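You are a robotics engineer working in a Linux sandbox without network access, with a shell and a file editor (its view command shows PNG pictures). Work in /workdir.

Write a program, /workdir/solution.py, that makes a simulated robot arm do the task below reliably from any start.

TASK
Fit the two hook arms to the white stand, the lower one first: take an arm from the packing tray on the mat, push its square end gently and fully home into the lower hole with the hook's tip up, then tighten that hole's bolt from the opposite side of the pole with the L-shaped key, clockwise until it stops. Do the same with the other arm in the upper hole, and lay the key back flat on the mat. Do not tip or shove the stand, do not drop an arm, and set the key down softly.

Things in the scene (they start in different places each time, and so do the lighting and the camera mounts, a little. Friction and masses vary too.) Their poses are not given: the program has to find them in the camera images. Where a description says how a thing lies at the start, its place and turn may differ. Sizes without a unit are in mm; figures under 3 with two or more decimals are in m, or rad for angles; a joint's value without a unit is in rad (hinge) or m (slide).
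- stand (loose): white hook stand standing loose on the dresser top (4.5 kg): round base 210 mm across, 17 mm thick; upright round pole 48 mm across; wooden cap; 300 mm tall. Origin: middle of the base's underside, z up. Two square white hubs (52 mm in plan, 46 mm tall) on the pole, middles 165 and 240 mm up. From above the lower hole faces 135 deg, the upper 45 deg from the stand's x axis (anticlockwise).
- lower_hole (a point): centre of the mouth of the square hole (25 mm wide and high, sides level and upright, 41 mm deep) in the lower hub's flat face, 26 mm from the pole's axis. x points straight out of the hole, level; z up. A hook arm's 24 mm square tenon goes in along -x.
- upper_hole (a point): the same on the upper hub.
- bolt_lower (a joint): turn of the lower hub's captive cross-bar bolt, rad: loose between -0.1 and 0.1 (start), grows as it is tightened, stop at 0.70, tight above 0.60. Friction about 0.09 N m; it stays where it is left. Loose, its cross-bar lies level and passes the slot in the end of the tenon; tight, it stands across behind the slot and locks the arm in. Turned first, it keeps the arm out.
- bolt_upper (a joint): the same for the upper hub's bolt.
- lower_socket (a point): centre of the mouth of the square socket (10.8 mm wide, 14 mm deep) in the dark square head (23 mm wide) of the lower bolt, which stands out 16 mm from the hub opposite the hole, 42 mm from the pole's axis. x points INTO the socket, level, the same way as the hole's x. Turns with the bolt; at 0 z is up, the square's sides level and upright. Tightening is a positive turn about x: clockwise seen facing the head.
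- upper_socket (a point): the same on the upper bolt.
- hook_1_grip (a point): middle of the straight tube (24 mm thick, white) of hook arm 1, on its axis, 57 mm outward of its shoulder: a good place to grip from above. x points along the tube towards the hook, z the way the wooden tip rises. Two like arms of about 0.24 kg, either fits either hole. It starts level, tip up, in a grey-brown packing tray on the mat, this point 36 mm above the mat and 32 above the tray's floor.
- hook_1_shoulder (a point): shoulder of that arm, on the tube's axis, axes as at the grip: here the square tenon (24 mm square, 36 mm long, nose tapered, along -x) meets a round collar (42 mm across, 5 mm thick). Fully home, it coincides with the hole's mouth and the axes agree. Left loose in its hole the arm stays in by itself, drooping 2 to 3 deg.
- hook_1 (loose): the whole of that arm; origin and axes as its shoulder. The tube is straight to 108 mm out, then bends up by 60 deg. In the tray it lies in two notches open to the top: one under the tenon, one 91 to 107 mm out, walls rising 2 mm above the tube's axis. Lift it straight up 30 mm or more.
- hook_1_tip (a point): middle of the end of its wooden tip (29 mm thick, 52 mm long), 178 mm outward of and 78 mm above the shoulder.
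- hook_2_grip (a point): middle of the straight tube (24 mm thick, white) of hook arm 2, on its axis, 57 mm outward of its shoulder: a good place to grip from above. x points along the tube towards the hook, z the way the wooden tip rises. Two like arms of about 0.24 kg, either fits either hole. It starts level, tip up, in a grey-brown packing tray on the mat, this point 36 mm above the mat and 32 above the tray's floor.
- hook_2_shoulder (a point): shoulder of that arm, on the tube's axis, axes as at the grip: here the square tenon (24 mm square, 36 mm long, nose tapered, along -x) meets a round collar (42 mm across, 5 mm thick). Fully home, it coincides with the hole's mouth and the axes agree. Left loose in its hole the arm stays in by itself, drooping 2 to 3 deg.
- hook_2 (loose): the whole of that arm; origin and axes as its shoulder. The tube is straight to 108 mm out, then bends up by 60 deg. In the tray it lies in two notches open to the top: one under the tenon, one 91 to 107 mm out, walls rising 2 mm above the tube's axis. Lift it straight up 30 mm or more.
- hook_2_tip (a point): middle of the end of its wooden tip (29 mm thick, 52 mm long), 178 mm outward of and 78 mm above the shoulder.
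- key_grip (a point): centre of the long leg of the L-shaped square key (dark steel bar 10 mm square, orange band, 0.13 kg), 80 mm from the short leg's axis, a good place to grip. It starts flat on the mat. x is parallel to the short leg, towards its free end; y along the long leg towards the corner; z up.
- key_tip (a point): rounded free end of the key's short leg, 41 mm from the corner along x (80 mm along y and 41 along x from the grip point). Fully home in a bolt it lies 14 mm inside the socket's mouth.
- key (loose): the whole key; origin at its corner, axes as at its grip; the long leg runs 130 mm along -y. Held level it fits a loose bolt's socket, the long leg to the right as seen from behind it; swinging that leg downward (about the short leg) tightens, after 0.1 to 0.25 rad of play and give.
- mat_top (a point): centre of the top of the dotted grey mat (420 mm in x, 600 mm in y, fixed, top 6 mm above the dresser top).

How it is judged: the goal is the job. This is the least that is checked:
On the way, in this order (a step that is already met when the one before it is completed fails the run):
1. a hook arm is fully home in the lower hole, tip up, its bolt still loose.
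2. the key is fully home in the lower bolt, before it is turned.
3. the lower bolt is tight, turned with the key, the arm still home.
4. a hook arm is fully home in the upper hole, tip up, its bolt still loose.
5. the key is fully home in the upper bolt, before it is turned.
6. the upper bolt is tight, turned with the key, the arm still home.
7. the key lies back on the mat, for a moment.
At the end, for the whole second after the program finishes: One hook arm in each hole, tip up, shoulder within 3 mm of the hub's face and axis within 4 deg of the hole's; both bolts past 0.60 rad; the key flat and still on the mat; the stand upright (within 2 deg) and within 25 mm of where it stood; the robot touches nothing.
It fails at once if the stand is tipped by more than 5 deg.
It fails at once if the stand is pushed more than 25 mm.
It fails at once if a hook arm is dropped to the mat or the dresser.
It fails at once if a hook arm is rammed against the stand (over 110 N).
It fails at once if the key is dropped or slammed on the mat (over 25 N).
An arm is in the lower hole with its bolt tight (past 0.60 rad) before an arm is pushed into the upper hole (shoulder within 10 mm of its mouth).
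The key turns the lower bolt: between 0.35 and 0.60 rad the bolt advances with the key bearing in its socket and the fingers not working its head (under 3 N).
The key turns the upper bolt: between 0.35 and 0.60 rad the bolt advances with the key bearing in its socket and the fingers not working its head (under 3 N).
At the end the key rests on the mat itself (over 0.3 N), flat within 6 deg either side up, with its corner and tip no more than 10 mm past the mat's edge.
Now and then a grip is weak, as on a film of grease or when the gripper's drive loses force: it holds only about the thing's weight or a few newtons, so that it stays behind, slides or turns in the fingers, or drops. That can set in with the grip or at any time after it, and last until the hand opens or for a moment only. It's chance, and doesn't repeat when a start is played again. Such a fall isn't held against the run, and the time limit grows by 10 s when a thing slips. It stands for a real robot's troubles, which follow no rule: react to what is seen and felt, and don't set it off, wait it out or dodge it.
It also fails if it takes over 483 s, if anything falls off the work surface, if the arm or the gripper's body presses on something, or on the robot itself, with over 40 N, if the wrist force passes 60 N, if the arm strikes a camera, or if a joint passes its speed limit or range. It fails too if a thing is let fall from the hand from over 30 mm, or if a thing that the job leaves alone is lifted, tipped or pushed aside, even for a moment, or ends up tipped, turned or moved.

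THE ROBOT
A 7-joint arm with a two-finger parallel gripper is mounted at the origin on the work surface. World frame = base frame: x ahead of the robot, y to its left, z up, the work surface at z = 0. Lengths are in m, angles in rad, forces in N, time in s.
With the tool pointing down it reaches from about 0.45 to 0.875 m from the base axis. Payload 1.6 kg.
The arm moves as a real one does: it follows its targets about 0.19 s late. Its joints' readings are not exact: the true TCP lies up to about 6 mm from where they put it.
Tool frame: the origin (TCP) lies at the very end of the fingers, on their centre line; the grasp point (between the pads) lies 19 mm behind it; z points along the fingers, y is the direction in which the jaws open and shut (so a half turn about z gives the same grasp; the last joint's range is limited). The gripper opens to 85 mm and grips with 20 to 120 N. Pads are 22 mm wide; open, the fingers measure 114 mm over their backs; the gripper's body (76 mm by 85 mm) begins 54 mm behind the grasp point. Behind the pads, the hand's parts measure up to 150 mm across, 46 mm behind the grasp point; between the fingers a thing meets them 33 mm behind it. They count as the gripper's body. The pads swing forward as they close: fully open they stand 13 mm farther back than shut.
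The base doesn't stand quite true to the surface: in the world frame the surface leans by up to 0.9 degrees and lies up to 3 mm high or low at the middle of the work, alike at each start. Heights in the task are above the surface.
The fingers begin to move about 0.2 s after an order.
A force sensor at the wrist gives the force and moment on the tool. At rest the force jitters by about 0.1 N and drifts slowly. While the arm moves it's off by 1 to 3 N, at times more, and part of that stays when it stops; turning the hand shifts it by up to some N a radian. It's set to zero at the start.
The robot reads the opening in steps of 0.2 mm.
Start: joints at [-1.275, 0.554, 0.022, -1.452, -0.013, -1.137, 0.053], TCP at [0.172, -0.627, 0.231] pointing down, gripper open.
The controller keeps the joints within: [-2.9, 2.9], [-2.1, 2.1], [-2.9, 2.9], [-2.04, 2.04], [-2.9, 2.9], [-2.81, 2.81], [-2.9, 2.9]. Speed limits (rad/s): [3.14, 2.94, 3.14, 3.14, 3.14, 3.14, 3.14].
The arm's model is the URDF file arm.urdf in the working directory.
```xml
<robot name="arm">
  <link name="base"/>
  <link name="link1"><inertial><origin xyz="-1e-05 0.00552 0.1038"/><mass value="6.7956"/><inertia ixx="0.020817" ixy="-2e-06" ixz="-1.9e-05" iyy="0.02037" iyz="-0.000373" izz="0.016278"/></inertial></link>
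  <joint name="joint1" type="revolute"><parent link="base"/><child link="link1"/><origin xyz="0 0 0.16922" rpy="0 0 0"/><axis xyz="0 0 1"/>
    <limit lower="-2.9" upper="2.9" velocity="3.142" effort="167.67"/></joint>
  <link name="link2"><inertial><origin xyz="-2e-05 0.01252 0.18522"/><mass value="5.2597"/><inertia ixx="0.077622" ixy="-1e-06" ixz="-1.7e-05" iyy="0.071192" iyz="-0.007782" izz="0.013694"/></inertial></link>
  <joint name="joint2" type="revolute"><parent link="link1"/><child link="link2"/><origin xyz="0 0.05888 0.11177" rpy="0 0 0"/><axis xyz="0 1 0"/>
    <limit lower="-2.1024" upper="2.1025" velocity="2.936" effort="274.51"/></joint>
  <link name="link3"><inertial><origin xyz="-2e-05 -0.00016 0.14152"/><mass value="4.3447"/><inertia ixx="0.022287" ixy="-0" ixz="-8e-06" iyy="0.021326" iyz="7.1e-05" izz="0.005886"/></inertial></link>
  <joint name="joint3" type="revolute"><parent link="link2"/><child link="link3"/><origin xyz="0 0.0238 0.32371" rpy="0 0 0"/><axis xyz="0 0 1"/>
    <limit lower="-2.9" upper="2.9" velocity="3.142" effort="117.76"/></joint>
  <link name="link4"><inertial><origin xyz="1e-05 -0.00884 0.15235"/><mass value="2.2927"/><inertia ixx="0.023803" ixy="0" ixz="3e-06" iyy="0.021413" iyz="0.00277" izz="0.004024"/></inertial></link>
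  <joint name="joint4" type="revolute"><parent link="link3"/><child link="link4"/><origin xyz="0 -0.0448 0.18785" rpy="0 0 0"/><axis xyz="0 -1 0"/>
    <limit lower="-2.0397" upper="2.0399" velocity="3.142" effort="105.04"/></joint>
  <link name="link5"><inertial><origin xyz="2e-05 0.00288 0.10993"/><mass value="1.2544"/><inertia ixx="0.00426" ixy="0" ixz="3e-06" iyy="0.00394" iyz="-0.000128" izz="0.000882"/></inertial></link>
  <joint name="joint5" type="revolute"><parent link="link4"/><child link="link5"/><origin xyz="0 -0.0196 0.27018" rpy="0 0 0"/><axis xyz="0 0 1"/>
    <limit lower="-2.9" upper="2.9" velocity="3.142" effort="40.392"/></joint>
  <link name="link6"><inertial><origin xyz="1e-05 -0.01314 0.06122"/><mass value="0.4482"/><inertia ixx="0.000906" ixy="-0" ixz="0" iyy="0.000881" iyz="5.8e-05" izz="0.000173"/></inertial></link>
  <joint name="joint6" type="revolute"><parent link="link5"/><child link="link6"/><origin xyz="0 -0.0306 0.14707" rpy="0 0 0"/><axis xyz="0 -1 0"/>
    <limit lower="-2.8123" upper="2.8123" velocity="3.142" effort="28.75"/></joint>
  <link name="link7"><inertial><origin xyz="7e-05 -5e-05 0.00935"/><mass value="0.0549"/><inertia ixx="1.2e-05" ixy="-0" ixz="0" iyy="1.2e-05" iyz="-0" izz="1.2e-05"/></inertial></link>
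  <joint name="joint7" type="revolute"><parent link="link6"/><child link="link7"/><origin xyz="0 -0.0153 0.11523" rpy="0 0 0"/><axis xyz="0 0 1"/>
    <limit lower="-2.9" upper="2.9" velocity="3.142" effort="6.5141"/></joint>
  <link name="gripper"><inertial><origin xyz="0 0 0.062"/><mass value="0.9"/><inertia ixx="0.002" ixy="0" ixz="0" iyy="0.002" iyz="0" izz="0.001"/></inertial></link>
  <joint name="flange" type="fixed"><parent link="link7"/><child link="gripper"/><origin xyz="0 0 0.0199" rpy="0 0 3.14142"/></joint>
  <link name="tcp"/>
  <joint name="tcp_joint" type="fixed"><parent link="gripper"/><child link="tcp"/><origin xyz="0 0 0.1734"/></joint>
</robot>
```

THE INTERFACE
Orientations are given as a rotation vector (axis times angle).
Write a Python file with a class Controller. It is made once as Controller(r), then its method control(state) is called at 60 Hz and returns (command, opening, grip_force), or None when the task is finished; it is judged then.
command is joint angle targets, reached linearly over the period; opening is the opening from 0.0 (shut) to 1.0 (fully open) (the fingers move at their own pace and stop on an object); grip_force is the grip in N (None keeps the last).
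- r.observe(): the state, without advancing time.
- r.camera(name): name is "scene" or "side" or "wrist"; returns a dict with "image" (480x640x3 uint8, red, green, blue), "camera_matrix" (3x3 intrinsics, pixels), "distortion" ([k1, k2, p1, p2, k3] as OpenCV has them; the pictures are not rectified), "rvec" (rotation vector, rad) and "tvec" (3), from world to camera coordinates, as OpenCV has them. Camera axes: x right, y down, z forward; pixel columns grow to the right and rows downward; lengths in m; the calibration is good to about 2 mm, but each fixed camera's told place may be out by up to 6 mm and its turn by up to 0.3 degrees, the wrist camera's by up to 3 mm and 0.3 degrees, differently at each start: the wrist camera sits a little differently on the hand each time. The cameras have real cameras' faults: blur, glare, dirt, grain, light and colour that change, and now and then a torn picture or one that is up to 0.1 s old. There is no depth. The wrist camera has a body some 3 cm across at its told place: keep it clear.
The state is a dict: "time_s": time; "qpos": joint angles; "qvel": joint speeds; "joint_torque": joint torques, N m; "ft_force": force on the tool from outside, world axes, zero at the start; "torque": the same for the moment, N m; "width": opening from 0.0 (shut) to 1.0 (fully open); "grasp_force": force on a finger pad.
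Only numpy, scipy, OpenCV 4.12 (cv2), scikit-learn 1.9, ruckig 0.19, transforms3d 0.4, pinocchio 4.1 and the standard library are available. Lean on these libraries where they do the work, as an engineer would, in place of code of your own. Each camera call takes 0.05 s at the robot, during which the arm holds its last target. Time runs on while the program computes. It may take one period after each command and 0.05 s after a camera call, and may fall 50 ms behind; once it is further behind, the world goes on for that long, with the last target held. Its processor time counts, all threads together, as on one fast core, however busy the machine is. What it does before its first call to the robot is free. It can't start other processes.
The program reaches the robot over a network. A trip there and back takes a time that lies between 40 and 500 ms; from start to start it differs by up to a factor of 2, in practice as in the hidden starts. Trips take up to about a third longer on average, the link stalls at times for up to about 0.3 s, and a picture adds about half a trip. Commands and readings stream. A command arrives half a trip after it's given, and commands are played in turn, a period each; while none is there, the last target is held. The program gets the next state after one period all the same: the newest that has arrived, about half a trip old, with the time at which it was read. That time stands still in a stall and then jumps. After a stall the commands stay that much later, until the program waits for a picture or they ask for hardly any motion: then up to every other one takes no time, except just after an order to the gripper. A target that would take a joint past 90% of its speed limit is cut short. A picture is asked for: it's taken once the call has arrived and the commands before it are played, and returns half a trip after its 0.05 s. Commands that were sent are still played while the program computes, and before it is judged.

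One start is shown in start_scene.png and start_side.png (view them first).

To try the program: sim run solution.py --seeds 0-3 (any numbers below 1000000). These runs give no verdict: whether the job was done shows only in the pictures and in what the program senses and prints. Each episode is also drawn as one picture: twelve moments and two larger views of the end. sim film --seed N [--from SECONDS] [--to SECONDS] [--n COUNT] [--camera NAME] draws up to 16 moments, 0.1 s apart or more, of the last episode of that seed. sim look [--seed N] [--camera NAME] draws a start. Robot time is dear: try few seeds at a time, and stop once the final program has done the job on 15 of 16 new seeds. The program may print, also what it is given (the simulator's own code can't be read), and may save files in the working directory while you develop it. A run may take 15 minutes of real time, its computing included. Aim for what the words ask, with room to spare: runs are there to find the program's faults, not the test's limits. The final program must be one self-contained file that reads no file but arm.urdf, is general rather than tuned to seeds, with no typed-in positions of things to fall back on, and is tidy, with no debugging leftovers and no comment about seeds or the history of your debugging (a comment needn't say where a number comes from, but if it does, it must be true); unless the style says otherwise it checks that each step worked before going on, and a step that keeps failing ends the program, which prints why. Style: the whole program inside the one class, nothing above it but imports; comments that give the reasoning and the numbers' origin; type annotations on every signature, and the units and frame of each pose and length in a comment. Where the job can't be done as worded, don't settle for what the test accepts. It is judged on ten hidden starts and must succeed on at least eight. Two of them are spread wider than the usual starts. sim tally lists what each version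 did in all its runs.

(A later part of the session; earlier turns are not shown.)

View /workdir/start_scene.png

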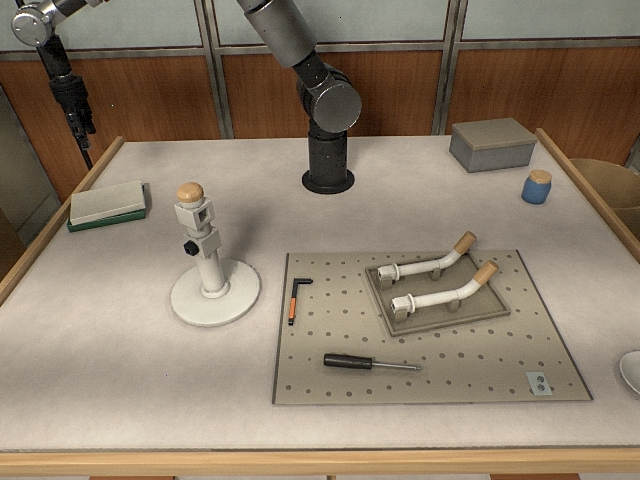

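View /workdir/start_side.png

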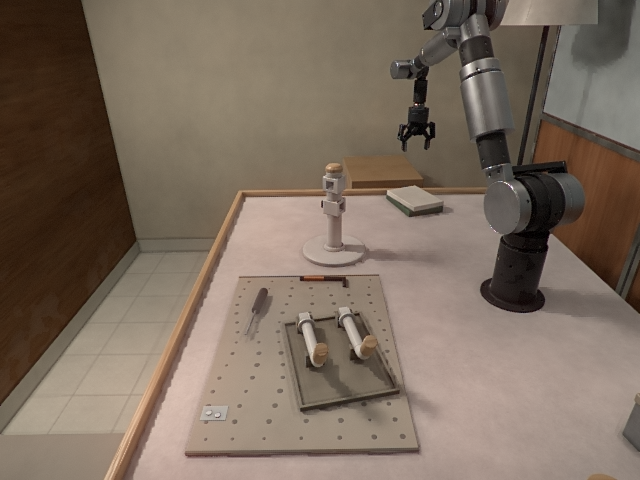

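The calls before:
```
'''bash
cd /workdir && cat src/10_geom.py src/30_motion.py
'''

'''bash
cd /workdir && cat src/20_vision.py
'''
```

```text

    # ------------------------------------------------------------------ geometry

    @staticmethod
    def pose(x: float = 0, y: float = 0, z: float = 0,
             rx: float = 0, ry: float = 0, rz: float = 0) -> Array:
        """A pose from a place (m) and turns about the parent's x, then y, then z (rad)."""
        out = np.eye(4)
        out[:3, :3] = pin.rpy.rpyToMatrix(float(rx), float(ry), float(rz))
        out[:3, 3] = x, y, z
        return out

    @staticmethod
    def nudged(pose: Array, step: Array) -> Array:
        """The pose after a shift (m) and a rotation vector (rad), both in its own axes."""
        change = np.eye(4)
        change[:3, :3] = pin.exp3(np.array(step[3:6], float))
        change[:3, 3] = step[:3]
        return pose @ change

    @staticmethod
    def between(start: Array, end: Array) -> Array:
        """The step for nudged() that leads from one pose to the other."""
        change = np.linalg.inv(start) @ end
        return np.r_[change[:3, 3], pin.log3(change[:3, :3])]

    @staticmethod
    def mapped(pose: Array, points: Array) -> Array:
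        """Points given in a pose's frame, in its parent's frame (m)."""
        return np.asarray(points) @ pose[:3, :3].T + pose[:3, 3]

    @staticmethod
    def heading(pose: Array) -> float:
        """The direction of a pose's x axis seen from above (world frame, rad)."""
        return float(np.arctan2(pose[1, 0], pose[0, 0]))

    # -------------------------------------------------------------------- shapes
    # A shape is a list of boxes and rods. Their sizes are written in mm, in the thing's own
    # frame, as the task gives them, and are kept in m.

    def box(self, frame: Array, xs: Sequence[float], ys: Sequence[float], zs: Sequence[float],
            drawn: bool = True, solid: bool = True, dark: bool = False) -> Record:
        """A box between the bounds (mm, in frame). With no depth in x it is a drawn square."""
        low, high = np.sort([xs, ys, zs]).T / 1000
        half = (high - low) / 2
        edges = [np.zeros((0, 6))]
        for axis in np.flatnonzero(half) if drawn else []:
            count = max(3, round(2 * half[axis] / self.EDGE_SPACING))
            stops = [np.unique([-h, h]) for h in half]
            stops[axis] = np.linspace(-half[axis], half[axis], count + 2)[1:-1]
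            edges.append([[*point, *np.eye(3)[axis]] for point in product(*stops)])
        return Record(frame=frame @ self.pose(*(low + half)), half=half, round=False,
                      solid=solid, sides=False, dark=dark, edges=np.vstack(edges))

    def rod(self, frame: Array, xs: Sequence[float], width: float, rims: Sequence[float] = (),
            sides: bool = True) -> Record:
        """A cylinder along the frame's x (mm), with circles drawn at the rims' x."""
        middle, radius = np.mean(xs) / 1000, width / 2000
        turn = np.arange(0, 2 * np.pi, max(self.EDGE_SPACING / radius, 0.1))
        edges = [[x / 1000 - middle, radius * c, radius * s, 0, -s, c]
                 for x in rims for c, s in zip(np.cos(turn), np.sin(turn))]
        return Record(frame=frame @ self.pose(middle), round=True, solid=True, sides=sides,
                      dark=False, half=np.array([np.ptp(xs) / 2000, radius, radius]),
                      edges=np.reshape(edges, (-1, 6)))

    def hub(self, level: int) -> Array:
        """Middle of the lower (0) or upper (1) hub, x out of its hole (stand frame, m)."""
        return self.pose(z=(0.165, 0.240)[level], rz=np.radians((135, 45)[level]))

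    def bolt_shape(self, frame: Array) -> list[Record]:
        """A bolt's head and the mouth of its socket; frame is the hub's, turned with the bolt."""
        return [self.box(frame, (-42, -28), (-11.5, 11.5), (-11.5, 11.5)),
                self.box(frame, (-42, -42), (-5.4, 5.4), (-5.4, 5.4), solid=False)]

    def stand_shape(self, bolts: Sequence[float | None]) -> list[Record]:
        """The stand with its bolts at these turns (rad); one of unknown turn is left out.

        The base's bevelled rim, the pole's foot, the cap and the washers were read from pictures.
        """
        up = self.pose(ry=-np.pi / 2)
        shape = [self.rod(up, (0, 17), 207, [14], sides=False),
                 self.rod(up, (14, 30), 62, sides=False), self.rod(up, (30, 282), 48),
                 self.rod(up, (282, 300), 54, sides=False)]
        for level, turn in enumerate(bolts):
            hub = self.hub(level)
            shape += [self.box(hub, (-26, 26), (-26, 26), (-23, 23)),
                      self.box(hub, (26, 26), (-12.5, 12.5), (-12.5, 12.5), solid=False),
                      self.rod(hub, (-28, -26), 32, [-26], sides=False)]
            if turn is not None:
                shape += self.bolt_shape(hub @ self.pose(rx=turn))
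        return shape

    def hook_shape(self) -> list[Record]:
        """A hook arm. A bend of 45 mm radius and 64 mm of straight reach the tip's given place;
        the nose and the visible rims of collar and tip were read from pictures."""
        here = np.eye(4)
        bend = [self.pose(0.108, 0, 0.045, ry=-turn) @ self.pose(z=-0.045)
                for turn in np.radians([7.5, 22.5, 37.5, 52.5, 60])]
        return [self.box(here, (-30, 0), (-12, 12), (-12, 12)),
                self.box(here, (-36, -36), (-10, 10), (-10, 10), solid=False),
                self.box(here, (-36, -30), (-10, 10), (-10, 10), drawn=False),
                self.rod(here, (0, 5), 41, [0, 5]), self.rod(here, (5, 108), 24),
                *[self.rod(frame, (-6, 6), 24) for frame in bend[:4]],
                self.rod(bend[4], (0, 14), 24), self.rod(bend[4], (14, 64), 29, [14, 64])]

    def key_shape(self) -> list[Record]:
        """The key. The ends of the orange band and of the square bar were read from pictures."""
        here, leg, bar = np.eye(4), self.pose(rz=-np.pi / 2), (-5, 5)
        return [self.box(here, (-5, 36), bar, bar, dark=True),
                self.box(leg, (-5, 130), bar, bar, dark=True),
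                self.rod(here, (36, 41), 8, sides=False),
                *[self.box(leg, (x, x), bar, bar, solid=False) for x in (59, 117)]]

    def hand_shape(self, gap: float) -> list[Record]:
        """The hand with its pads gap (m) apart, in the tool frame: only to tell what it hides."""
        # A 57 mm link that stands upright at a gap of 11 mm gives the pads' 13 mm of swing.
        here, half = np.eye(4), gap * 500
        end = np.sqrt(57 ** 2 - (half - 5.5) ** 2) - 56.7
        shape = [self.box(here, (-20, 20), (-43, 43), (-173, -80), drawn=False)]
        for side in (-1, 1):
            inner, outer = side * half, side * (half + 7.5)
            knuckle = side * (10 + 0.7 * half), side * (63 + 0.28 * half)
            shape += [self.box(here, (-11, 11), (inner, outer), (end - 37, end), drawn=False),
                      self.box(here, (-8, 8), (outer, side * (half + 15)), (end - 37, end - 9),
                               drawn=False),
                      self.box(here, (-18, 18), (inner, side * (half + 26)), (-65, end - 37),
                               drawn=False),
                      self.box(here, (-18, 18), knuckle, (-110, -62), drawn=False)]
        return shape

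    def hidden(self, points: Array, eye: Array, shape: list[Record], pose: Array) -> Array:
        """Which points the shape at that pose hides from the eye (all world frame, m)."""
        parts = [part for part in shape if part.solid]
        inverse = np.linalg.inv(pose @ np.array([part.frame for part in parts]))
        # Solids shrink by 0.2 mm so that they don't hide their own edges.
        half = np.array([part.half for part in parts])[:, :, None] - 0.0002
        start = inverse[:, :3, :3] @ points.T + inverse[:, :3, 3:]
        ray = inverse[:, :3, :3] @ (eye - points).T + 1e-12
        enter = ((-np.sign(ray) * half - start) / ray).max(1)
        leave = ((np.sign(ray) * half - start) / ray).min(1)
        rods = np.array([part.round for part in parts])
        start, ray = start[rods, 1:], ray[rods, 1:]
        a, b = (ray ** 2).sum(1), (start * ray).sum(1)
        root = np.sqrt(np.maximum(b ** 2 - a * ((start ** 2).sum(1) - half[rods, 1] ** 2), 0))
        enter[rods] = np.maximum(enter[rods], (-b - root) / a)
        leave[rods] = np.minimum(leave[rods], (-b + root) / a)
        return ((enter < leave) & (leave > 0) & (enter < 1)).any(0)

    def outline(self, view: Record, shape: list[Record], pose: Array,
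                others: Iterable[tuple[list[Record], Array]] = ()) -> tuple[Array, Array]:
        """Points and directions of the edges that the view sees (shape's frame, m)."""
        eye = self.camera_pose(view)[:3, 3]
        points, directions = [], []
        for part in shape:
            edges, seen_from = part.edges, self.mapped(np.linalg.inv(pose @ part.frame), eye)
            if part.dark:
                # A dark box shows only its silhouette: edges with just one face turned to the eye.
                faces = abs(edges[:, :3]) > part.half - 1e-9
                facing = np.sign(edges[:, :3]) * seen_from > part.half
                edges = edges[(faces & facing).sum(1) == 1]
            if part.sides:
                _, y, z = seen_from
                length, radius, _ = part.half
                spread = np.arccos(min(1.0, radius / np.hypot(y, z)))
                xs = np.arange(self.EDGE_SPACING / 2 - length, length, self.EDGE_SPACING)
                for turn in np.arctan2(z, y) + np.array([-spread, spread]):
                    row = [radius * np.cos(turn), radius * np.sin(turn), 1, 0, 0]
                    edges = np.vstack([edges, np.c_[xs, np.tile(row, (len(xs), 1))]])
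            points.append(self.mapped(part.frame, edges[:, :3]))
            directions.append(edges[:, 3:] @ part.frame[:3, :3].T)
        points, directions = np.vstack(points), np.vstack(directions)
        for blocker in [(shape, pose), *others]:
            seen = ~self.hidden(self.mapped(pose, points), eye, *blocker)
            points, directions = points[seen], directions[seen]
        return points, directions

    # ------------------------------------------------------ kinematics and planning

    def tool_pose(self, joints: Array) -> Array:
        """The tool's pose (world frame, m) at these joint readings, calibration applied."""
        pin.framesForwardKinematics(self.model, self.data, joints + self.joint_error)
        return self.data.oMf[self.tcp].homogeneous.copy()

    def jacobian(self, joints: Array, axes: pin.ReferenceFrame) -> Array:
        """The tool's twist per joint speed (m and rad per rad)."""
        return pin.computeFrameJacobian(self.model, self.data, joints + self.joint_error,
                                        self.tcp, axes)

    def joints_for(self, tool: Array, near: Array) -> Array | None:
        """Joints for a tool pose (world frame, m); joint 3, the elbow's swing, stays as in near."""
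        joints, free = near.copy(), [0, 1, 3, 4, 5, 6]
        for _ in range(30):
            error = self.between(self.tool_pose(joints), tool)
            if abs(error).max() < 1e-6:
                return joints
            matrix = self.jacobian(joints, pin.LOCAL)[:, free]
            step = np.linalg.solve(matrix.T @ matrix + 1e-6 * np.eye(6), matrix.T @ error)
            joints[free] += step * min(1, 0.4 / abs(step).max())
        return None

    def margin(self, joints: Array | None) -> float:
        """How far (rad) the joints are from their limits, a straight elbow and a straight wrist."""
        if joints is None:
            return -1.0
        return min(*(self.model.upperPositionLimit - 0.02 - abs(joints)),
                   -joints[3] - 0.25, -joints[5] - 0.2)

    def postures(self, tools: Sequence[Array],
                 clear: Callable[[list[Array]], bool]) -> list[Array] | None:
        """Joints for a run of tool poses (world frame, m), with one elbow swing that suits all."""
        best, best_room = None, 0.0
        wrist = self.mapped(tools[0], (0, 0, -0.3085))  # joint 6, from the arm's model
        bearing = np.arctan2(wrist[1], wrist[0])
        for swing in (0, -0.3, 0.3, -0.6, 0.6, -0.9, 0.9, -1.2, 1.2):
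            # Start elbow up, with the wrist bent the way it is at the start.
            seed = np.array([bearing - 0.6 * swing, 0.6, swing, -1.4, 0, 0, 0])
            turn = self.tool_pose(seed)[:3, :3].T @ tools[0][:3, :3]
            seed[4:] = (np.arctan2(-turn[1, 2], -turn[0, 2]), -np.arccos(turn[2, 2].clip(-1, 1)),
                        np.arctan2(-turn[2, 1], turn[2, 0]))
            path = [seed]
            for tool in tools:
                joints = self.joints_for(tool, path[-1])
                if joints is not None and len(path) == 1:
                    joints = (joints + np.pi) % (2 * np.pi) - np.pi
                if self.margin(joints) < 0.025:
                    break
                path.append(joints)
            else:
                room = min(map(self.margin, path[1:])) - 0.03 * abs(swing)
                if (not best or room > best_room) and clear(path[1:]):
                    best, best_room = path[1:], room
                if best_room > 0.08:
                    break
        return best

    def balls(self, thing: Record) -> Array:
        """Centres and radii of balls that roughly fill an arm or the key (its own frame, m)."""
        return np.array([[*self.mapped(part.frame, (x, 0, 0)), part.half[1]]
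                         for part in thing.shape if part.solid
                         for x in np.linspace(-1, 1, 5) * max(0, part.half[0] - part.half[1])])

    def clearance(self, path: Iterable[Array], gap: float, ignore: Record | None = None) -> float:
        """Least distance (m) of the forearm, the hand, open by gap (m), and its load from the
        table and the known things."""
        # Balls (tool frame, mm) round the fingers, knuckles, body, wrist and camera.
        half = gap * 500
        balls = [[0, side * y, z, radius] for side in (-1, 1) for y, z, radius in (
            (half + 4, -10, 8), (half + 8, -30, 13), (half + 15, -52, 20),
            (43 + 0.28 * half, -82, 23))]
        balls += [[0, 0, z, 45] for z in (-110, -150, -200, -250)]
        balls = np.array([*balls, [*self.mount[:3, 3] * 1000, 26]]) / 1000
        if self.held and self.held is not ignore:
            load = self.balls(self.held)
            balls = np.vstack([balls, np.c_[self.mapped(self.grip, load[:, :3]), load[:, 3]]])
        centres = []
        for joints in path:
            centres.append(self.mapped(self.tool_pose(joints), balls[:, :3]))
            wrist, elbow = self.data.oMi[6].translation, self.data.oMi[4].translation
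            centres.append(np.linspace(wrist, elbow, 7))
        radii = np.tile(np.r_[balls[:, 3], [0.07] * 7], len(centres) // 2)
        centres = np.vstack(centres)
        distance = self.mapped(np.linalg.inv(self.table), centres)[:, 2]
        for thing in self.things:
            if thing is self.held or thing is ignore:
                continue
            for part in thing.shape:
                local = abs(self.mapped(np.linalg.inv(thing.pose @ part.frame), centres))
                if part.round:
                    local = np.c_[local[:, 0], np.hypot(local[:, 1], local[:, 2]), 0 * radii]
                distance = np.minimum(distance, np.linalg.norm((local - part.half).clip(0), axis=1))
        return (distance - radii).min()

    def raised(self, joints: Array, height: float) -> Array:
        """Joints with the tool lifted to this height (world frame, m), or as near as they allow;
        the elbow may swing and the hand right itself for that."""
        tool = self.tool_pose(joints)
        righting = np.r_[0, 0, 0, np.cross([0, 0, 1], -tool[2, :3])]
        for rise, share, swing in product(np.arange(height - tool[2, 3], 0, -0.05), (0, 0.5, 1),
                                          (0, 0.3, -0.3, 0.6, -0.6)):
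            lifted = self.joints_for(self.pose(z=rise) @ self.nudged(tool, share * righting),
                                     joints + swing * np.eye(7)[2])
            if self.margin(lifted) > 0:
                return lifted
        return joints

    def route(self, goal: Array, room: float = 0.015) -> list[Array]:
        """Joint waypoints up, across and down to the goal, as low as keeps room (m) clear."""
        gap = max(self.opening * self.STROKE, self.gap())

        def clear(stops: list[Array], least: float) -> bool:
            return all(self.clearance(np.linspace(a, b, 2 + int(abs(b - a).max() / 0.025)), gap)
                       >= least for a, b in zip(stops, stops[1:]))

        def way_up(end: Array, height: float) -> list[Array]:
            """Straight up, or first a step (m) aside; about as clear as the end itself is."""
            least = min(room, self.clearance([end], gap) - 0.003)
            for step in sorted(self.grid(0.05, 0.1, 0.1), key=np.linalg.norm):
                aside = self.joints_for(self.pose(*step) @ self.tool_pose(end), end)
                if self.margin(aside) >= 0:
                    stops = [end, aside, self.raised(aside, height)]
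                    if clear(stops, least) and self.clearance(stops[2:], gap) >= room:
                        return stops
            return []

        for height in (0.12, 0.2, 0.27, 0.34, 0.41, 0.48):  # m, of the tool, above any clutter
            up, down = way_up(self.joints, height), way_up(goal, height)[::-1]
            if not (up and down):
                continue
            # The hand may turn on the way, or else before or after it crosses.
            for middle in ([], [np.r_[up[-1][:6], down[0][6]]], [np.r_[down[0][:6], up[-1][6]]]):
                if clear([up[-1], *middle, down[0]], room):
                    stops = up + middle + down
                    return [b for a, b in zip(stops, stops[1:]) if abs(b - a).max() > 0]
        if room > 0.005:
            return self.route(goal, 0.005)
        raise self.Setback("there is no clear way for the arm")

    # -------------------------------------------------------------------- motion

    def gap(self) -> float:
        """The distance between the pads (m)."""
        return self.states[-1]["width"] * self.STROKE

    def tool_now(self) -> Array:
        """The tool's pose by the latest reading (world frame, m)."""
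        return self.tool_pose(np.array(self.states[-1]["qpos"]))

    def tick(self) -> Generator:
        """Let a period pass, following the load and timing the lag of the link."""
        yield
        if self.halfway:
            sent, middle, direction = self.halfway
            if (self.states[-1]["qpos"] - middle) @ direction > 0:
                self.lags.append(self.fresh - sent)
                self.halfway = None
        if self.held and not self.empty():
            self.held.pose = self.tool_now() @ self.grip

    def empty(self) -> bool:
        """Whether the fingers have shut past the held thing; a firm grip squeezes 3.5 mm."""
        return self.gap() < self.held.thickness - 0.007

    def settle(self) -> Generator:
        """Wait until the last readings all show the arm at rest after the last command."""
        # Only fresh readings count, so a stall of the link lengthens the wait.
        due = self.fresh + np.median(self.lags) + self.states.maxlen
        while self.fresh < due + self.RATE:
            yield from self.tick()
            swing = np.ptp([state["qpos"] for state in self.states], axis=0).max()
            if self.fresh >= due and swing < 4e-4:
                break
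        if self.held and self.empty():
            lost = self.held
            lost.moved = True
            yield from self.let_go()
            if np.linalg.norm((lost.pose - lost.rest)[:2, 3]) < 0.02:
                lost.pose = lost.rest
            elif not any(self.sits_in(lost, level) for level in (0, 1)):
                lost.pose = self.pose(*lost.pose[:2, 3], lost.height, rz=self.heading(lost.pose))
            raise self.Setback(f"{lost.name} slipped out of the fingers")

    def ramp(self, least_time: float) -> list[float]:
        """Shares of a path, one for each period, if at top speed it takes least_time (s)."""
        order, plan = ruckig.InputParameter(1), ruckig.Trajectory(1)
        speed = 1 / max(least_time, 1e-3)
        order.current_position, order.target_position = [0.0], [1.0]
        order.max_velocity, order.max_acceleration = [speed], [3 * speed]
        order.max_jerk = [20 * speed]
        ruckig.Ruckig(1).calculate(order, plan)
        times = np.linspace(0, plan.duration, 2 + int(plan.duration * self.RATE))
        return [plan.at_time(time)[0][0] for time in times[1:]]

    def travel(self, goal: Array) -> Generator:
        """Move freely to these joints, at up to 1.5 rad/s and 0.4 m/s, and come to rest."""
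        for stop in self.route(goal):
            start, turn = self.joints, abs(stop - self.joints).max()
            way = np.linalg.norm(self.between(self.tool_pose(start), self.tool_pose(stop))[:3])
            timed = turn < 0.5
            for share in self.ramp(max(turn / 1.5, way / 0.4)):
                self.joints = start + share * (stop - start)
                if share >= 0.5 and not timed:
                    self.halfway, timed = (self.fresh, self.joints, stop - start), True
                yield from self.tick()
        yield from self.settle()
        self.tare = self.wrench()  # each big move leaves the sensor with a new offset

    def glide(self, goal: Array, speed: float = 0.1, about: Array | None = None,
              rest: bool = True) -> Generator:
        """Move the tool, or the frame about (in the tool's), straight to goal (world frame, m),
        at speed (m/s) or five times that in rad/s, and come to rest."""
        about = np.eye(4) if about is None else about
        start = self.tool_pose(self.joints) @ about
        step = self.between(start, goal)
        for share in self.ramp(max(np.linalg.norm(step[:3]), np.linalg.norm(step[3:]) / 5) / speed):
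            joints = self.joints_for(self.nudged(start, share * step) @ np.linalg.inv(about),
                                     self.joints)
            if self.margin(joints) < 0:
                raise self.Setback("a move left the arm's reach")
            self.joints = joints
            yield from self.tick()
        if rest:
            yield from self.settle()

    def set_gap(self, gap: float) -> Generator:
        """Order the pads gap (m) apart and wait until they have stopped."""
        self.opening = gap / self.STROKE
        due = self.fresh + np.median(self.lags) + 2 * self.states.maxlen
        while self.fresh < due + 3 * self.RATE:
            yield from self.tick()
            if self.fresh >= due and np.ptp([state["width"] for state in self.states]) < 0.004:
                return

    def wrench(self) -> Array:
        """Recent mean force (N) and moment (N m), world axes, less the moment of the weights."""
        reading = np.mean([np.r_[state["ft_force"], state["torque"]] for state in self.states], 0)
        lever = np.array([0, 0, self.HAND_MOMENT])
        if self.held:
            lever += self.held.weight * (self.mapped(self.grip, self.held.centre) - self.SENSOR)
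        reading[3:] -= np.cross(self.tool_now()[:3, :3] @ lever, (0, 0, -1))
        return reading

    def felt(self, frame: Array) -> Array:
        """Contact force (N) and moment (N m) in the axes and at the origin of frame (world, m)."""
        force, moment = np.split(self.wrench() - self.tare, 2)
        moment += np.cross(self.mapped(self.tool_now(), self.SENSOR) - frame[:3, 3], force)
        return np.r_[force @ frame[:3, :3], moment @ frame[:3, :3]]
```

```text

    # -------------------------------------------------------------------- vision

    def make_view(self, name: str, shot: dict, joints: Array, gap: float) -> Record:
        """A rectified picture with its gradients, and the arm's readings when it was taken."""
        matrix = np.array(shot["camera_matrix"], float)
        maps = cv2.initUndistortRectifyMap(matrix, np.array(shot["distortion"], float), None,
                                           matrix, (640, 480), cv2.CV_32FC1)
        image = cv2.remap(shot["image"].astype(np.float32), *maps, cv2.INTER_LINEAR,
                          borderMode=cv2.BORDER_REPLICATE)
        # Most of any picture is grey table, so its median undoes the exposure and the tint.
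        image /= np.median(image[120:400:4, 120:520:4], axis=(0, 1)) + 1
        image = cv2.GaussianBlur(image, (0, 0), 1.0 if name == "wrist" else 0.7)
        grey, warm = image.mean(2), image[..., 0] - image[..., 2]
        layers = np.dstack([grey, 0.4 * warm])
        slopes = np.dstack([cv2.Sobel(layers, -1, *order, scale=1 / 8)
                            for order in ((1, 0), (0, 1))])
        told = np.linalg.inv(self.nudged(np.eye(4), np.r_[np.ravel(shot["tvec"]),
                                                          np.ravel(shot["rvec"])]))
        return Record(name=name, matrix=matrix, told=told, joints=joints, hand=self.hand_shape(gap),
                      grey=grey, warm=warm, slopes=slopes, ridges=None)

    def look(self, *names: str) -> list[Record]:
        """Pictures from these cameras. The arm must be at rest."""
        shots = [self.robot.camera(name) for name in names]
        state = self.robot.observe()
        return [self.make_view(name, shot, np.array(state["qpos"]), state["width"] * self.STROKE)
                for name, shot in zip(names, shots)]

    def camera_pose(self, view: Record) -> Array:
        """The camera's pose (world frame, m): the told one, with the calibration applied."""
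        pose = self.nudged(view.told, self.camera_error[view.name])
        if view.name != "wrist":
            return pose
        told_tool = self.tool_pose(view.joints - self.joint_error)
        return self.tool_pose(view.joints) @ np.linalg.inv(told_tool) @ pose

    def project(self, view: Record, points: Array) -> tuple[Array, Array]:
        """Pixels of world points (m), and their change with the point (px/m, 2x3 each)."""
        camera = self.camera_pose(view)
        local = self.mapped(np.linalg.inv(camera), points)
        depth = np.maximum(local[:, 2:], 0.01)
        focal = np.diag(view.matrix)[:2]
        flat = local[:, :2] / depth
        change = camera[:3, :2].T - flat[:, :, None] * camera[:3, 2]
        return flat * focal + view.matrix[:2, 2], change * (focal / depth)[:, :, None]

    def edges_in(self, view: Record, thing: Record, pose: Array) -> Record:
        """The thing's edges inside the picture: model points, pixels, normals, px/m."""
        others = [(other.shape, other.pose) for other in self.things
                  if other is not thing and other.pose is not None]
        others.append((view.hand, self.tool_pose(view.joints)))
        # To save time, the fixed cameras' views mind only what is within 0.2 m of the thing.
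        others = [other for other in others if view.name == "wrist"
                  or np.linalg.norm((other[1] - pose)[:2, 3]) < 0.2]
        points, directions = self.outline(view, thing.shape, pose, others)
        pixels, change = self.project(view, self.mapped(pose, points))
        along = np.einsum("nij,nj->ni", change, directions @ pose[:3, :3].T)
        normals = along[:, ::-1] * [1, -1] / (np.linalg.norm(along, axis=1)[:, None] + 1e-9)
        inside = ((pixels > 4) & (pixels < [635, 475])).all(1)
        return Record(points=points[inside], pixels=pixels[inside], normals=normals[inside],
                      change=change[inside])

    def scores(self, view: Record, edges: Record, shifts: Array) -> Array:
        """For each shift of the thing (world, m), the summed evidence for its edges."""
        if view.ridges is None:
            layers = []
            for turn in np.arange(12) * np.pi / 12:
                c, s = float(np.cos(turn)), float(np.sin(turn))
                dx, dy = view.slopes[..., :2], view.slopes[..., 2:]
                across = cv2.magnitude(*cv2.split(c * dx + s * dy))
                along = cv2.magnitude(*cv2.split(c * dy - s * dx))
                # Saturated, so that white on white counts; less its surroundings, so that
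                # clutter doesn't.
                ridge = across / (across + 3 * along + 2 * self.FAINT_EDGE)
                layers.append(cv2.GaussianBlur(ridge, (0, 0), 1.0) - cv2.blur(ridge, (21, 21)))
            view.ridges = np.array(layers)
        layer = np.round(np.arctan2(edges.normals[:, 1], edges.normals[:, 0]) * 12 / np.pi)
        moves = np.tensordot(edges.change, shifts, (2, 1))
        pixels = np.int32(edges.pixels[:, :, None] + 0.5 + moves)
        places = (np.int32(layer % 12)[:, None] * 480 + pixels[:, 1]) * 640 + pixels[:, 0]
        return view.ridges.take(places, mode="clip").sum(0)

    def search(self, views: list[Record], thing: Record, poses: Iterable[Array],
               shifts: Array) -> tuple[float, Array]:
        """The best of the poses (world frame) under the best of the shifts, with its score."""
        best = (-np.inf, np.eye(4))
        for pose in poses:
            edges = [self.edges_in(view, thing, pose) for view in views]
            # The 30 keeps a pose that shows only a few edges from winning by luck.
            score = (sum(self.scores(*pair, shifts) for pair in zip(views, edges))
                     / (30 + sum(len(each.points) for each in edges)))
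            if score.max() > best[0]:
                best = (score.max(), self.pose(*shifts[score.argmax()]) @ pose)
        return best

    @staticmethod
    def grid(step: float, *reaches: float) -> Array:
        """All multiples of step within each reach, one column for each."""
        counts = [round(reach / step) for reach in reaches]
        return step * np.array(list(product(*[range(-n, n + 1) for n in counts])))

    def match(self, view: Record, thing: Record, pose: Array, reach: float) -> Record:
        """Pair the thing's edge points with picture edges up to reach (px) along their normals."""
        edges = self.edges_in(view, thing, pose)
        edges.view, edges.thing, edges.weights = view, thing, np.zeros(len(edges.points))
        edges.offsets = edges.signs = np.zeros(len(edges.points))
        if not len(edges.points):
            return edges
        steps = np.arange(-reach - 1, reach + 1.1, 0.5)
        normals = edges.normals[:, None]
        spots = edges.pixels[:, None] + steps[:, None] * normals
        slopes = np.mean([cv2.remap(view.slopes, np.float32(spots + normals[..., ::-1] * [k, -k]),
                                    None, cv2.INTER_CUBIC) for k in (-1.5, 0, 1.5)], axis=0)
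        c, s = normals[..., :1], normals[..., 1:]
        across = np.linalg.norm(c * slopes[..., :2] + s * slopes[..., 2:], axis=2)
        along = np.linalg.norm(c * slopes[..., 2:] - s * slopes[..., :2], axis=2)[:, 1:-1]
        before, middle, after = across[:, :-2], across[:, 1:-1], across[:, 2:]
        peak = (middle > before) & (middle >= after) & (middle > 2 * along)
        merit = peak * np.sqrt(middle) * np.exp(-(steps[1:-1] / reach) ** 2)
        at = np.arange(len(merit)), merit.argmax(1)
        bend = np.minimum(before[at] - 2 * middle[at] + after[at], -1e-9)
        edges.offsets = steps[1:-1][at[1]] + np.clip((before[at] - after[at]) / bend / 4, -1, 1)
        edges.pixels = edges.pixels + edges.offsets[:, None] * edges.normals
        edges.signs = np.sign(c * slopes[..., :1] + s * slopes[..., 2:3])[at][:, 0]
        edges.weights = peak[at] * middle[at] ** 2 / (middle[at] ** 2 + self.FAINT_EDGE ** 2)
        return edges

    def support(self, views: list[Record], thing: Record, pose: Array, near: float = 1.5) -> float:
        """The share of the thing's edges, at that pose (world frame), seen within near (px)."""
        found = [self.match(view, thing, pose, near + 1.5) for view in views]
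        hits = np.concatenate([each.weights * (abs(each.offsets) < near) for each in found])
        return hits.sum() / (len(hits) + 5)

    def equations(self, found: Record, pose: Array, scale: float) -> Array:
        """Normal equations (7x7) of a match in a world twist of the thing and the miss.

        Misses well over scale (px) count for little. The edges of one view err together (blur,
        shadows, what calibration leaves), so the camera may shake a little at small cost.
        """
        view, points = found.view, self.mapped(pose, found.points)
        pixels, change = self.project(view, points)
        miss = ((pixels - found.pixels) * found.normals).sum(1)
        pull = np.einsum("ni,nij->nj", found.normals, change)
        weight = np.sqrt(found.weights) / (1 + (miss / scale) ** 2)
        rows = np.c_[pull, np.cross(points, pull), miss] * weight[:, None]
        shake = rows[:, :6] @ pin.SE3(self.camera_pose(view)).action * (
            [2e-4, 2e-4, 8e-4, 4e-4, 4e-4, 1e-3] if view.name == "wrist" else
            [1e-3, 1e-3, 3e-3, 1e-3, 1e-3, 3e-3])
        shake = np.c_[shake, 0.7 * found.signs * weight]  # px by which blur swells what is bright
        shared = shake.T @ rows
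        return rows.T @ rows - shared.T @ np.linalg.solve(shake.T @ shake + np.eye(7), shared)

    def fit(self, views: list[Record], thing: Record, guess: Array, spread: Sequence[float],
            reaches: Sequence[float] = (6, 4, 3, 2)) -> Array:
        """The thing's pose (world frame) near a guess good to spread (own axes; m and rad)."""
        pose, prior = guess, np.diag(np.array(spread) ** -2.0)
        for reach in reaches:
            found = [self.match(view, thing, pose, reach if view.name == "wrist" else min(reach, 3))
                     for view in views]
            for _ in range(3):
                normal = sum(self.equations(each, pose, reach * 0.6) for each in found)
                twist = pin.SE3(pose).action
                pose = self.nudged(pose, -np.linalg.solve(
                    twist.T @ normal[:6, :6] @ twist + prior,
                    twist.T @ normal[:6, 6] + prior @ self.between(guess, pose)))
        return pose

    def turned(self, thing: Record, pose: Array, turn: Sequence[float]) -> Array:
        """The pose after a turn (rotation vector, world axes, rad) about the thing's middle."""
        middle = self.mapped(pose, thing.middle)
        return self.nudged(np.eye(4), np.r_[middle, turn]) @ self.pose(*-middle) @ pose

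    def locate(self, views: list[Record], thing: Record, guess: Array,
               reach: float = 0.015) -> Array:
        """The pose (world frame, m) of a thing on the table, guessed to reach (m) and 0.15 rad."""
        poses = [self.turned(thing, guess, turn * self.table[:3, 2])
                 for turn in self.grid(0.025, 0.15)]
        shifts = self.grid(reach / 10, reach, reach) @ self.table[:3, :2].T
        return self.fit(views, thing, self.search(views, thing, poses, shifts)[1], thing.play)

    def tumble(self, views: list[Record], thing: Record, pose: Array) -> tuple[float, Array]:
        """Climb, in all six freedoms, to the best score and pose nearby (world frame, m)."""
        for step, shift in ((0.07, 0.003), (0.03, 0.0015)):  # rad, m
            for axis in (2, 1, 0):
                about = (pose @ thing.bar)[:3, axis]
                poses = [self.turned(thing, pose, turn * about)
                         for turn in self.grid(step, 4 * step)]
                score, pose = self.search(views, thing, poses, self.grid(shift, *[2 * shift] * 3))
        return score, pose

    @staticmethod
    def dot_rays(view: Record) -> Array:
        """Rays (camera frame, z = 1) through the middles of small dark ellipses: the mat's dots."""
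        ground = cv2.morphologyEx(view.grey, cv2.MORPH_CLOSE,
                                  np.ones((41, 41) if view.name == "wrist" else (11, 11)))
        shade = 1 - view.grey / (ground + 0.01)
        _, _, stats, _ = cv2.connectedComponentsWithStats(np.uint8(shade > 0.15))
        rays = []
        for x, y, width, height, area in stats[1:]:
            if min(x, y, 640 - x - width, 480 - y - height) < 4 or not 5 <= area < 1200:
                continue
            # Cut again at half the dot's own depth, so that uneven light doesn't shift it.
            patch = view.grey[y - 3:y + height + 3, x - 3:x + width + 3]
            rim = np.concatenate([patch[0], patch[-1], patch[:, 0], patch[:, -1]])
            depth = np.median(rim) - patch.min()
            if rim.min() <= patch.min() + 0.6 * depth or not 0.4 <= width / height <= 2.5:
                continue
            moments = cv2.moments(np.clip((np.median(rim) - patch) / depth - 0.35, 0, 0.3))
            pixel = x - 3 + moments["m10"] / moments["m00"], y - 3 + moments["m01"] / moments["m00"]
            rays.append(np.linalg.solve(view.matrix, [*pixel, 1]))
        return np.reshape(rays, (-1, 3))

    def calibrate(self, views: list[Record]) -> None:
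        """Fit joint zeros, camera mounts and the table's plane so all views agree on the dots.

        The dots' places are unknown, but each must come out the same from every view.
        """
        rays = [self.dot_rays(view) for view in views]
        source = np.repeat(np.arange(len(views)), [len(each) for each in rays])
        rays = np.vstack(rays)
        # Priors (m, rad) from the task's bounds: joints; scene, side, wrist camera; table.
        spread = np.r_[[0.003] * 7, [0.004] * 12, [0.002] * 3, [0.005] * 3, 0.008, 0.01, 0.01]

        def on_mat(errors: Array) -> tuple[Array, Array]:
            """Adopt the errors (in priors); gives the dots (table frame, m) and their depths."""
            errors = errors * spread
            self.joint_error = errors[:7]
            self.camera_error = dict(zip(self.camera_error, errors[7:25].reshape(3, 6)))
            self.table = self.pose(0, 0, *errors[25:])
            cameras = np.linalg.inv(self.table) @ np.array([self.camera_pose(v) for v in views])
            eyes = cameras[source, :3, 3]
            slopes = np.einsum("nij,nj->ni", cameras[source, :3, :3], rays)
            depths = (self.MAT - eyes[:, 2:]) / slopes[:, 2:]
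            return (eyes + depths * slopes)[:, :2], depths

        def misses(errors: Array, members: Array) -> Array:
            """Each sighting's miss from its dot's mean, in units of 0.2 px, and the priors'."""
            dots, depths = on_mat(errors)
            weights = members / depths ** 2
            means = weights.T @ dots / weights.sum(0)[:, None]
            return np.r_[((dots - members @ means) / depths)[members.any(1)].ravel() / 4e-4, errors]

        errors = np.zeros(len(spread))
        # Dots lie some 45 mm apart, so sightings within 10 mm are of the same one.
        for radius, scale in ((0.01, 10), (0.004, 3), (0.002, 1.5)):
            labels = DBSCAN(radius, min_samples=3).fit_predict(on_mat(errors)[0])
            if labels.max() < 20:
                raise self.Setback("too few of the mat's dots can be seen to calibrate")
            members = labels[:, None] == np.arange(labels.max() + 1)
            errors = least_squares(misses, errors, args=(members,), loss="cauchy", f_scale=scale,
                                   max_nfev=15).x
        miss = np.median(abs(misses(errors, members)))
        self.say('cal', miss * .2, np.bincount(source[members.any(1)]), errors*spread*1e3)  #DBG
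        if miss > 3:
            raise self.Setback("the views of the mat's dots disagree")

    def warm_rays(self, view: Record) -> tuple[Array, list[Array]]:
        """The camera's place (m) and unit rays to small wooden or orange patches (world frame)."""
        # Peaks over the local median, since glare and dirt defeat any fixed colour threshold.
        warm = np.uint8(np.clip(cv2.GaussianBlur(view.warm, (0, 0), 2) * 200 + 60, 0, 255))
        rise = cv2.GaussianBlur(np.float32(warm) - cv2.medianBlur(warm, 81), (0, 0), 3) / 200
        peaks = np.argwhere((rise == cv2.dilate(rise, np.ones((19, 19)))) & (rise > 0.04))
        camera, rays = self.camera_pose(view), []
        for row, column in sorted(peaks, key=lambda at: -rise[tuple(at)]):
            ray = camera[:3, :3] @ np.linalg.solve(view.matrix, [column, row, 1])
            depths = (np.array([0.0, 0.15, 0.3]) - camera[2, 3]) / min(ray[2], -1e-3)
            ranges = np.linalg.norm(camera[:2, 3] + depths[:, None] * ray[:2], axis=1)
            if not ((0.3 < ranges) & (ranges < 0.9)).any():
                continue
            _, labels, stats, centres = cv2.connectedComponentsWithStats(
                np.uint8(rise > 0.55 * rise[row, column]))
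            patch = labels[row, column]
            if stats[patch, 2:4].max() < (120 if view.name == "wrist" else 60):
                ray = camera[:3, :3] @ np.linalg.solve(view.matrix, [*centres[patch], 1])
                rays.append(ray / np.linalg.norm(ray))
        return camera[:3, 3], rays[:12]

    def unclaimed(self, spots: Iterable[Array], thing: Record) -> list[Array]:
        """Those spots (world frame, m) that are in reach, distinct, and no other thing's mark."""
        taken = [self.mapped(other.pose, other.mark) for other in self.things
                 if other is not thing and other.pose is not None]
        kept = []
        for spot in spots:
            if 0.3 < np.hypot(*spot[:2]) < 0.95 and -0.01 < spot[2] < 0.33 and all(
                    np.linalg.norm(spot - other) > 0.025 for other in taken + kept):
                kept.append(spot)
        return kept

    def marks(self, views: list[Record], thing: Record) -> list[Array]:
        """Where the thing's mark may be (world frame, m): where two calibrated views' rays meet."""
        meetings = []
        for (eye, rays), (other_eye, other_rays) in combinations(map(self.warm_rays, views), 2):
            for (rank, ray), (other_rank, other) in product(enumerate(rays), enumerate(other_rays)):
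                near, far = np.linalg.lstsq(np.c_[ray, -other], other_eye - eye)[0]
                first, second = eye + near * ray, other_eye + far * other
                if np.linalg.norm(first - second) < 0.008:
                    # What has fallen lies low; among those, the most colourful first.
                    meetings.append(((first[2] > 0.12, rank + other_rank), (first + second) / 2))
        meetings.sort(key=lambda each: each[0])
        return self.unclaimed([spot for _, spot in meetings], thing)[:3]

    def find(self, views: list[Record], thing: Record) -> Array:
        """The rough pose (world frame, m) of a thing that lies as the task says, anywhere."""
        height = thing.height + thing.mark[2]
        spots = []
        for eye, rays in map(self.warm_rays, views):
            at_height = [eye + ray * (height - eye[2]) / ray[2] for ray in rays]
            spots += self.unclaimed(at_height, thing)[:6]
        if not spots:
            raise self.Setback(f"the cameras show no colour that could be {thing.name}")
        shifts = self.grid(0.003, 0.015, 0.015, 0)

        def judge(spot: Array, turn: float) -> tuple[float, float, Array, Array]:
            """Each camera gets its own shift: uncalibrated, they differ by up to 15 mm."""
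            pose = self.pose(*spot, rz=turn) @ self.pose(*-np.array(thing.mark))
            scores, poses = zip(*[self.search([view], thing, [pose], shifts) for view in views])
            return np.mean(scores), turn, spot, np.mean(poses, axis=0)

        coarse = sorted([judge(spot, turn) for spot in self.unclaimed(spots, thing)
                         for turn in np.radians(np.arange(0, 360, 9))], key=lambda each: -each[0])
        fine = [judge(spot, turn + extra) for _, turn, spot, _ in coarse[:12]
                for extra in np.radians([-4, -2, 0, 2, 4])]
        score, _, _, pose = max(fine, key=lambda each: each[0])
        self.say(thing.name, score, [round(float(c[0]),3) for c in coarse if abs(c[3]-pose).max()>.3 or abs(c[3]-pose)[:3,3].max()>.04][:1], len(coarse)//40)  #DBG
        if score < 0.07:  # the true things were seen to score 0.13 or more
            raise self.Setback(f"the cameras don't show {thing.name}")
        return pose
```

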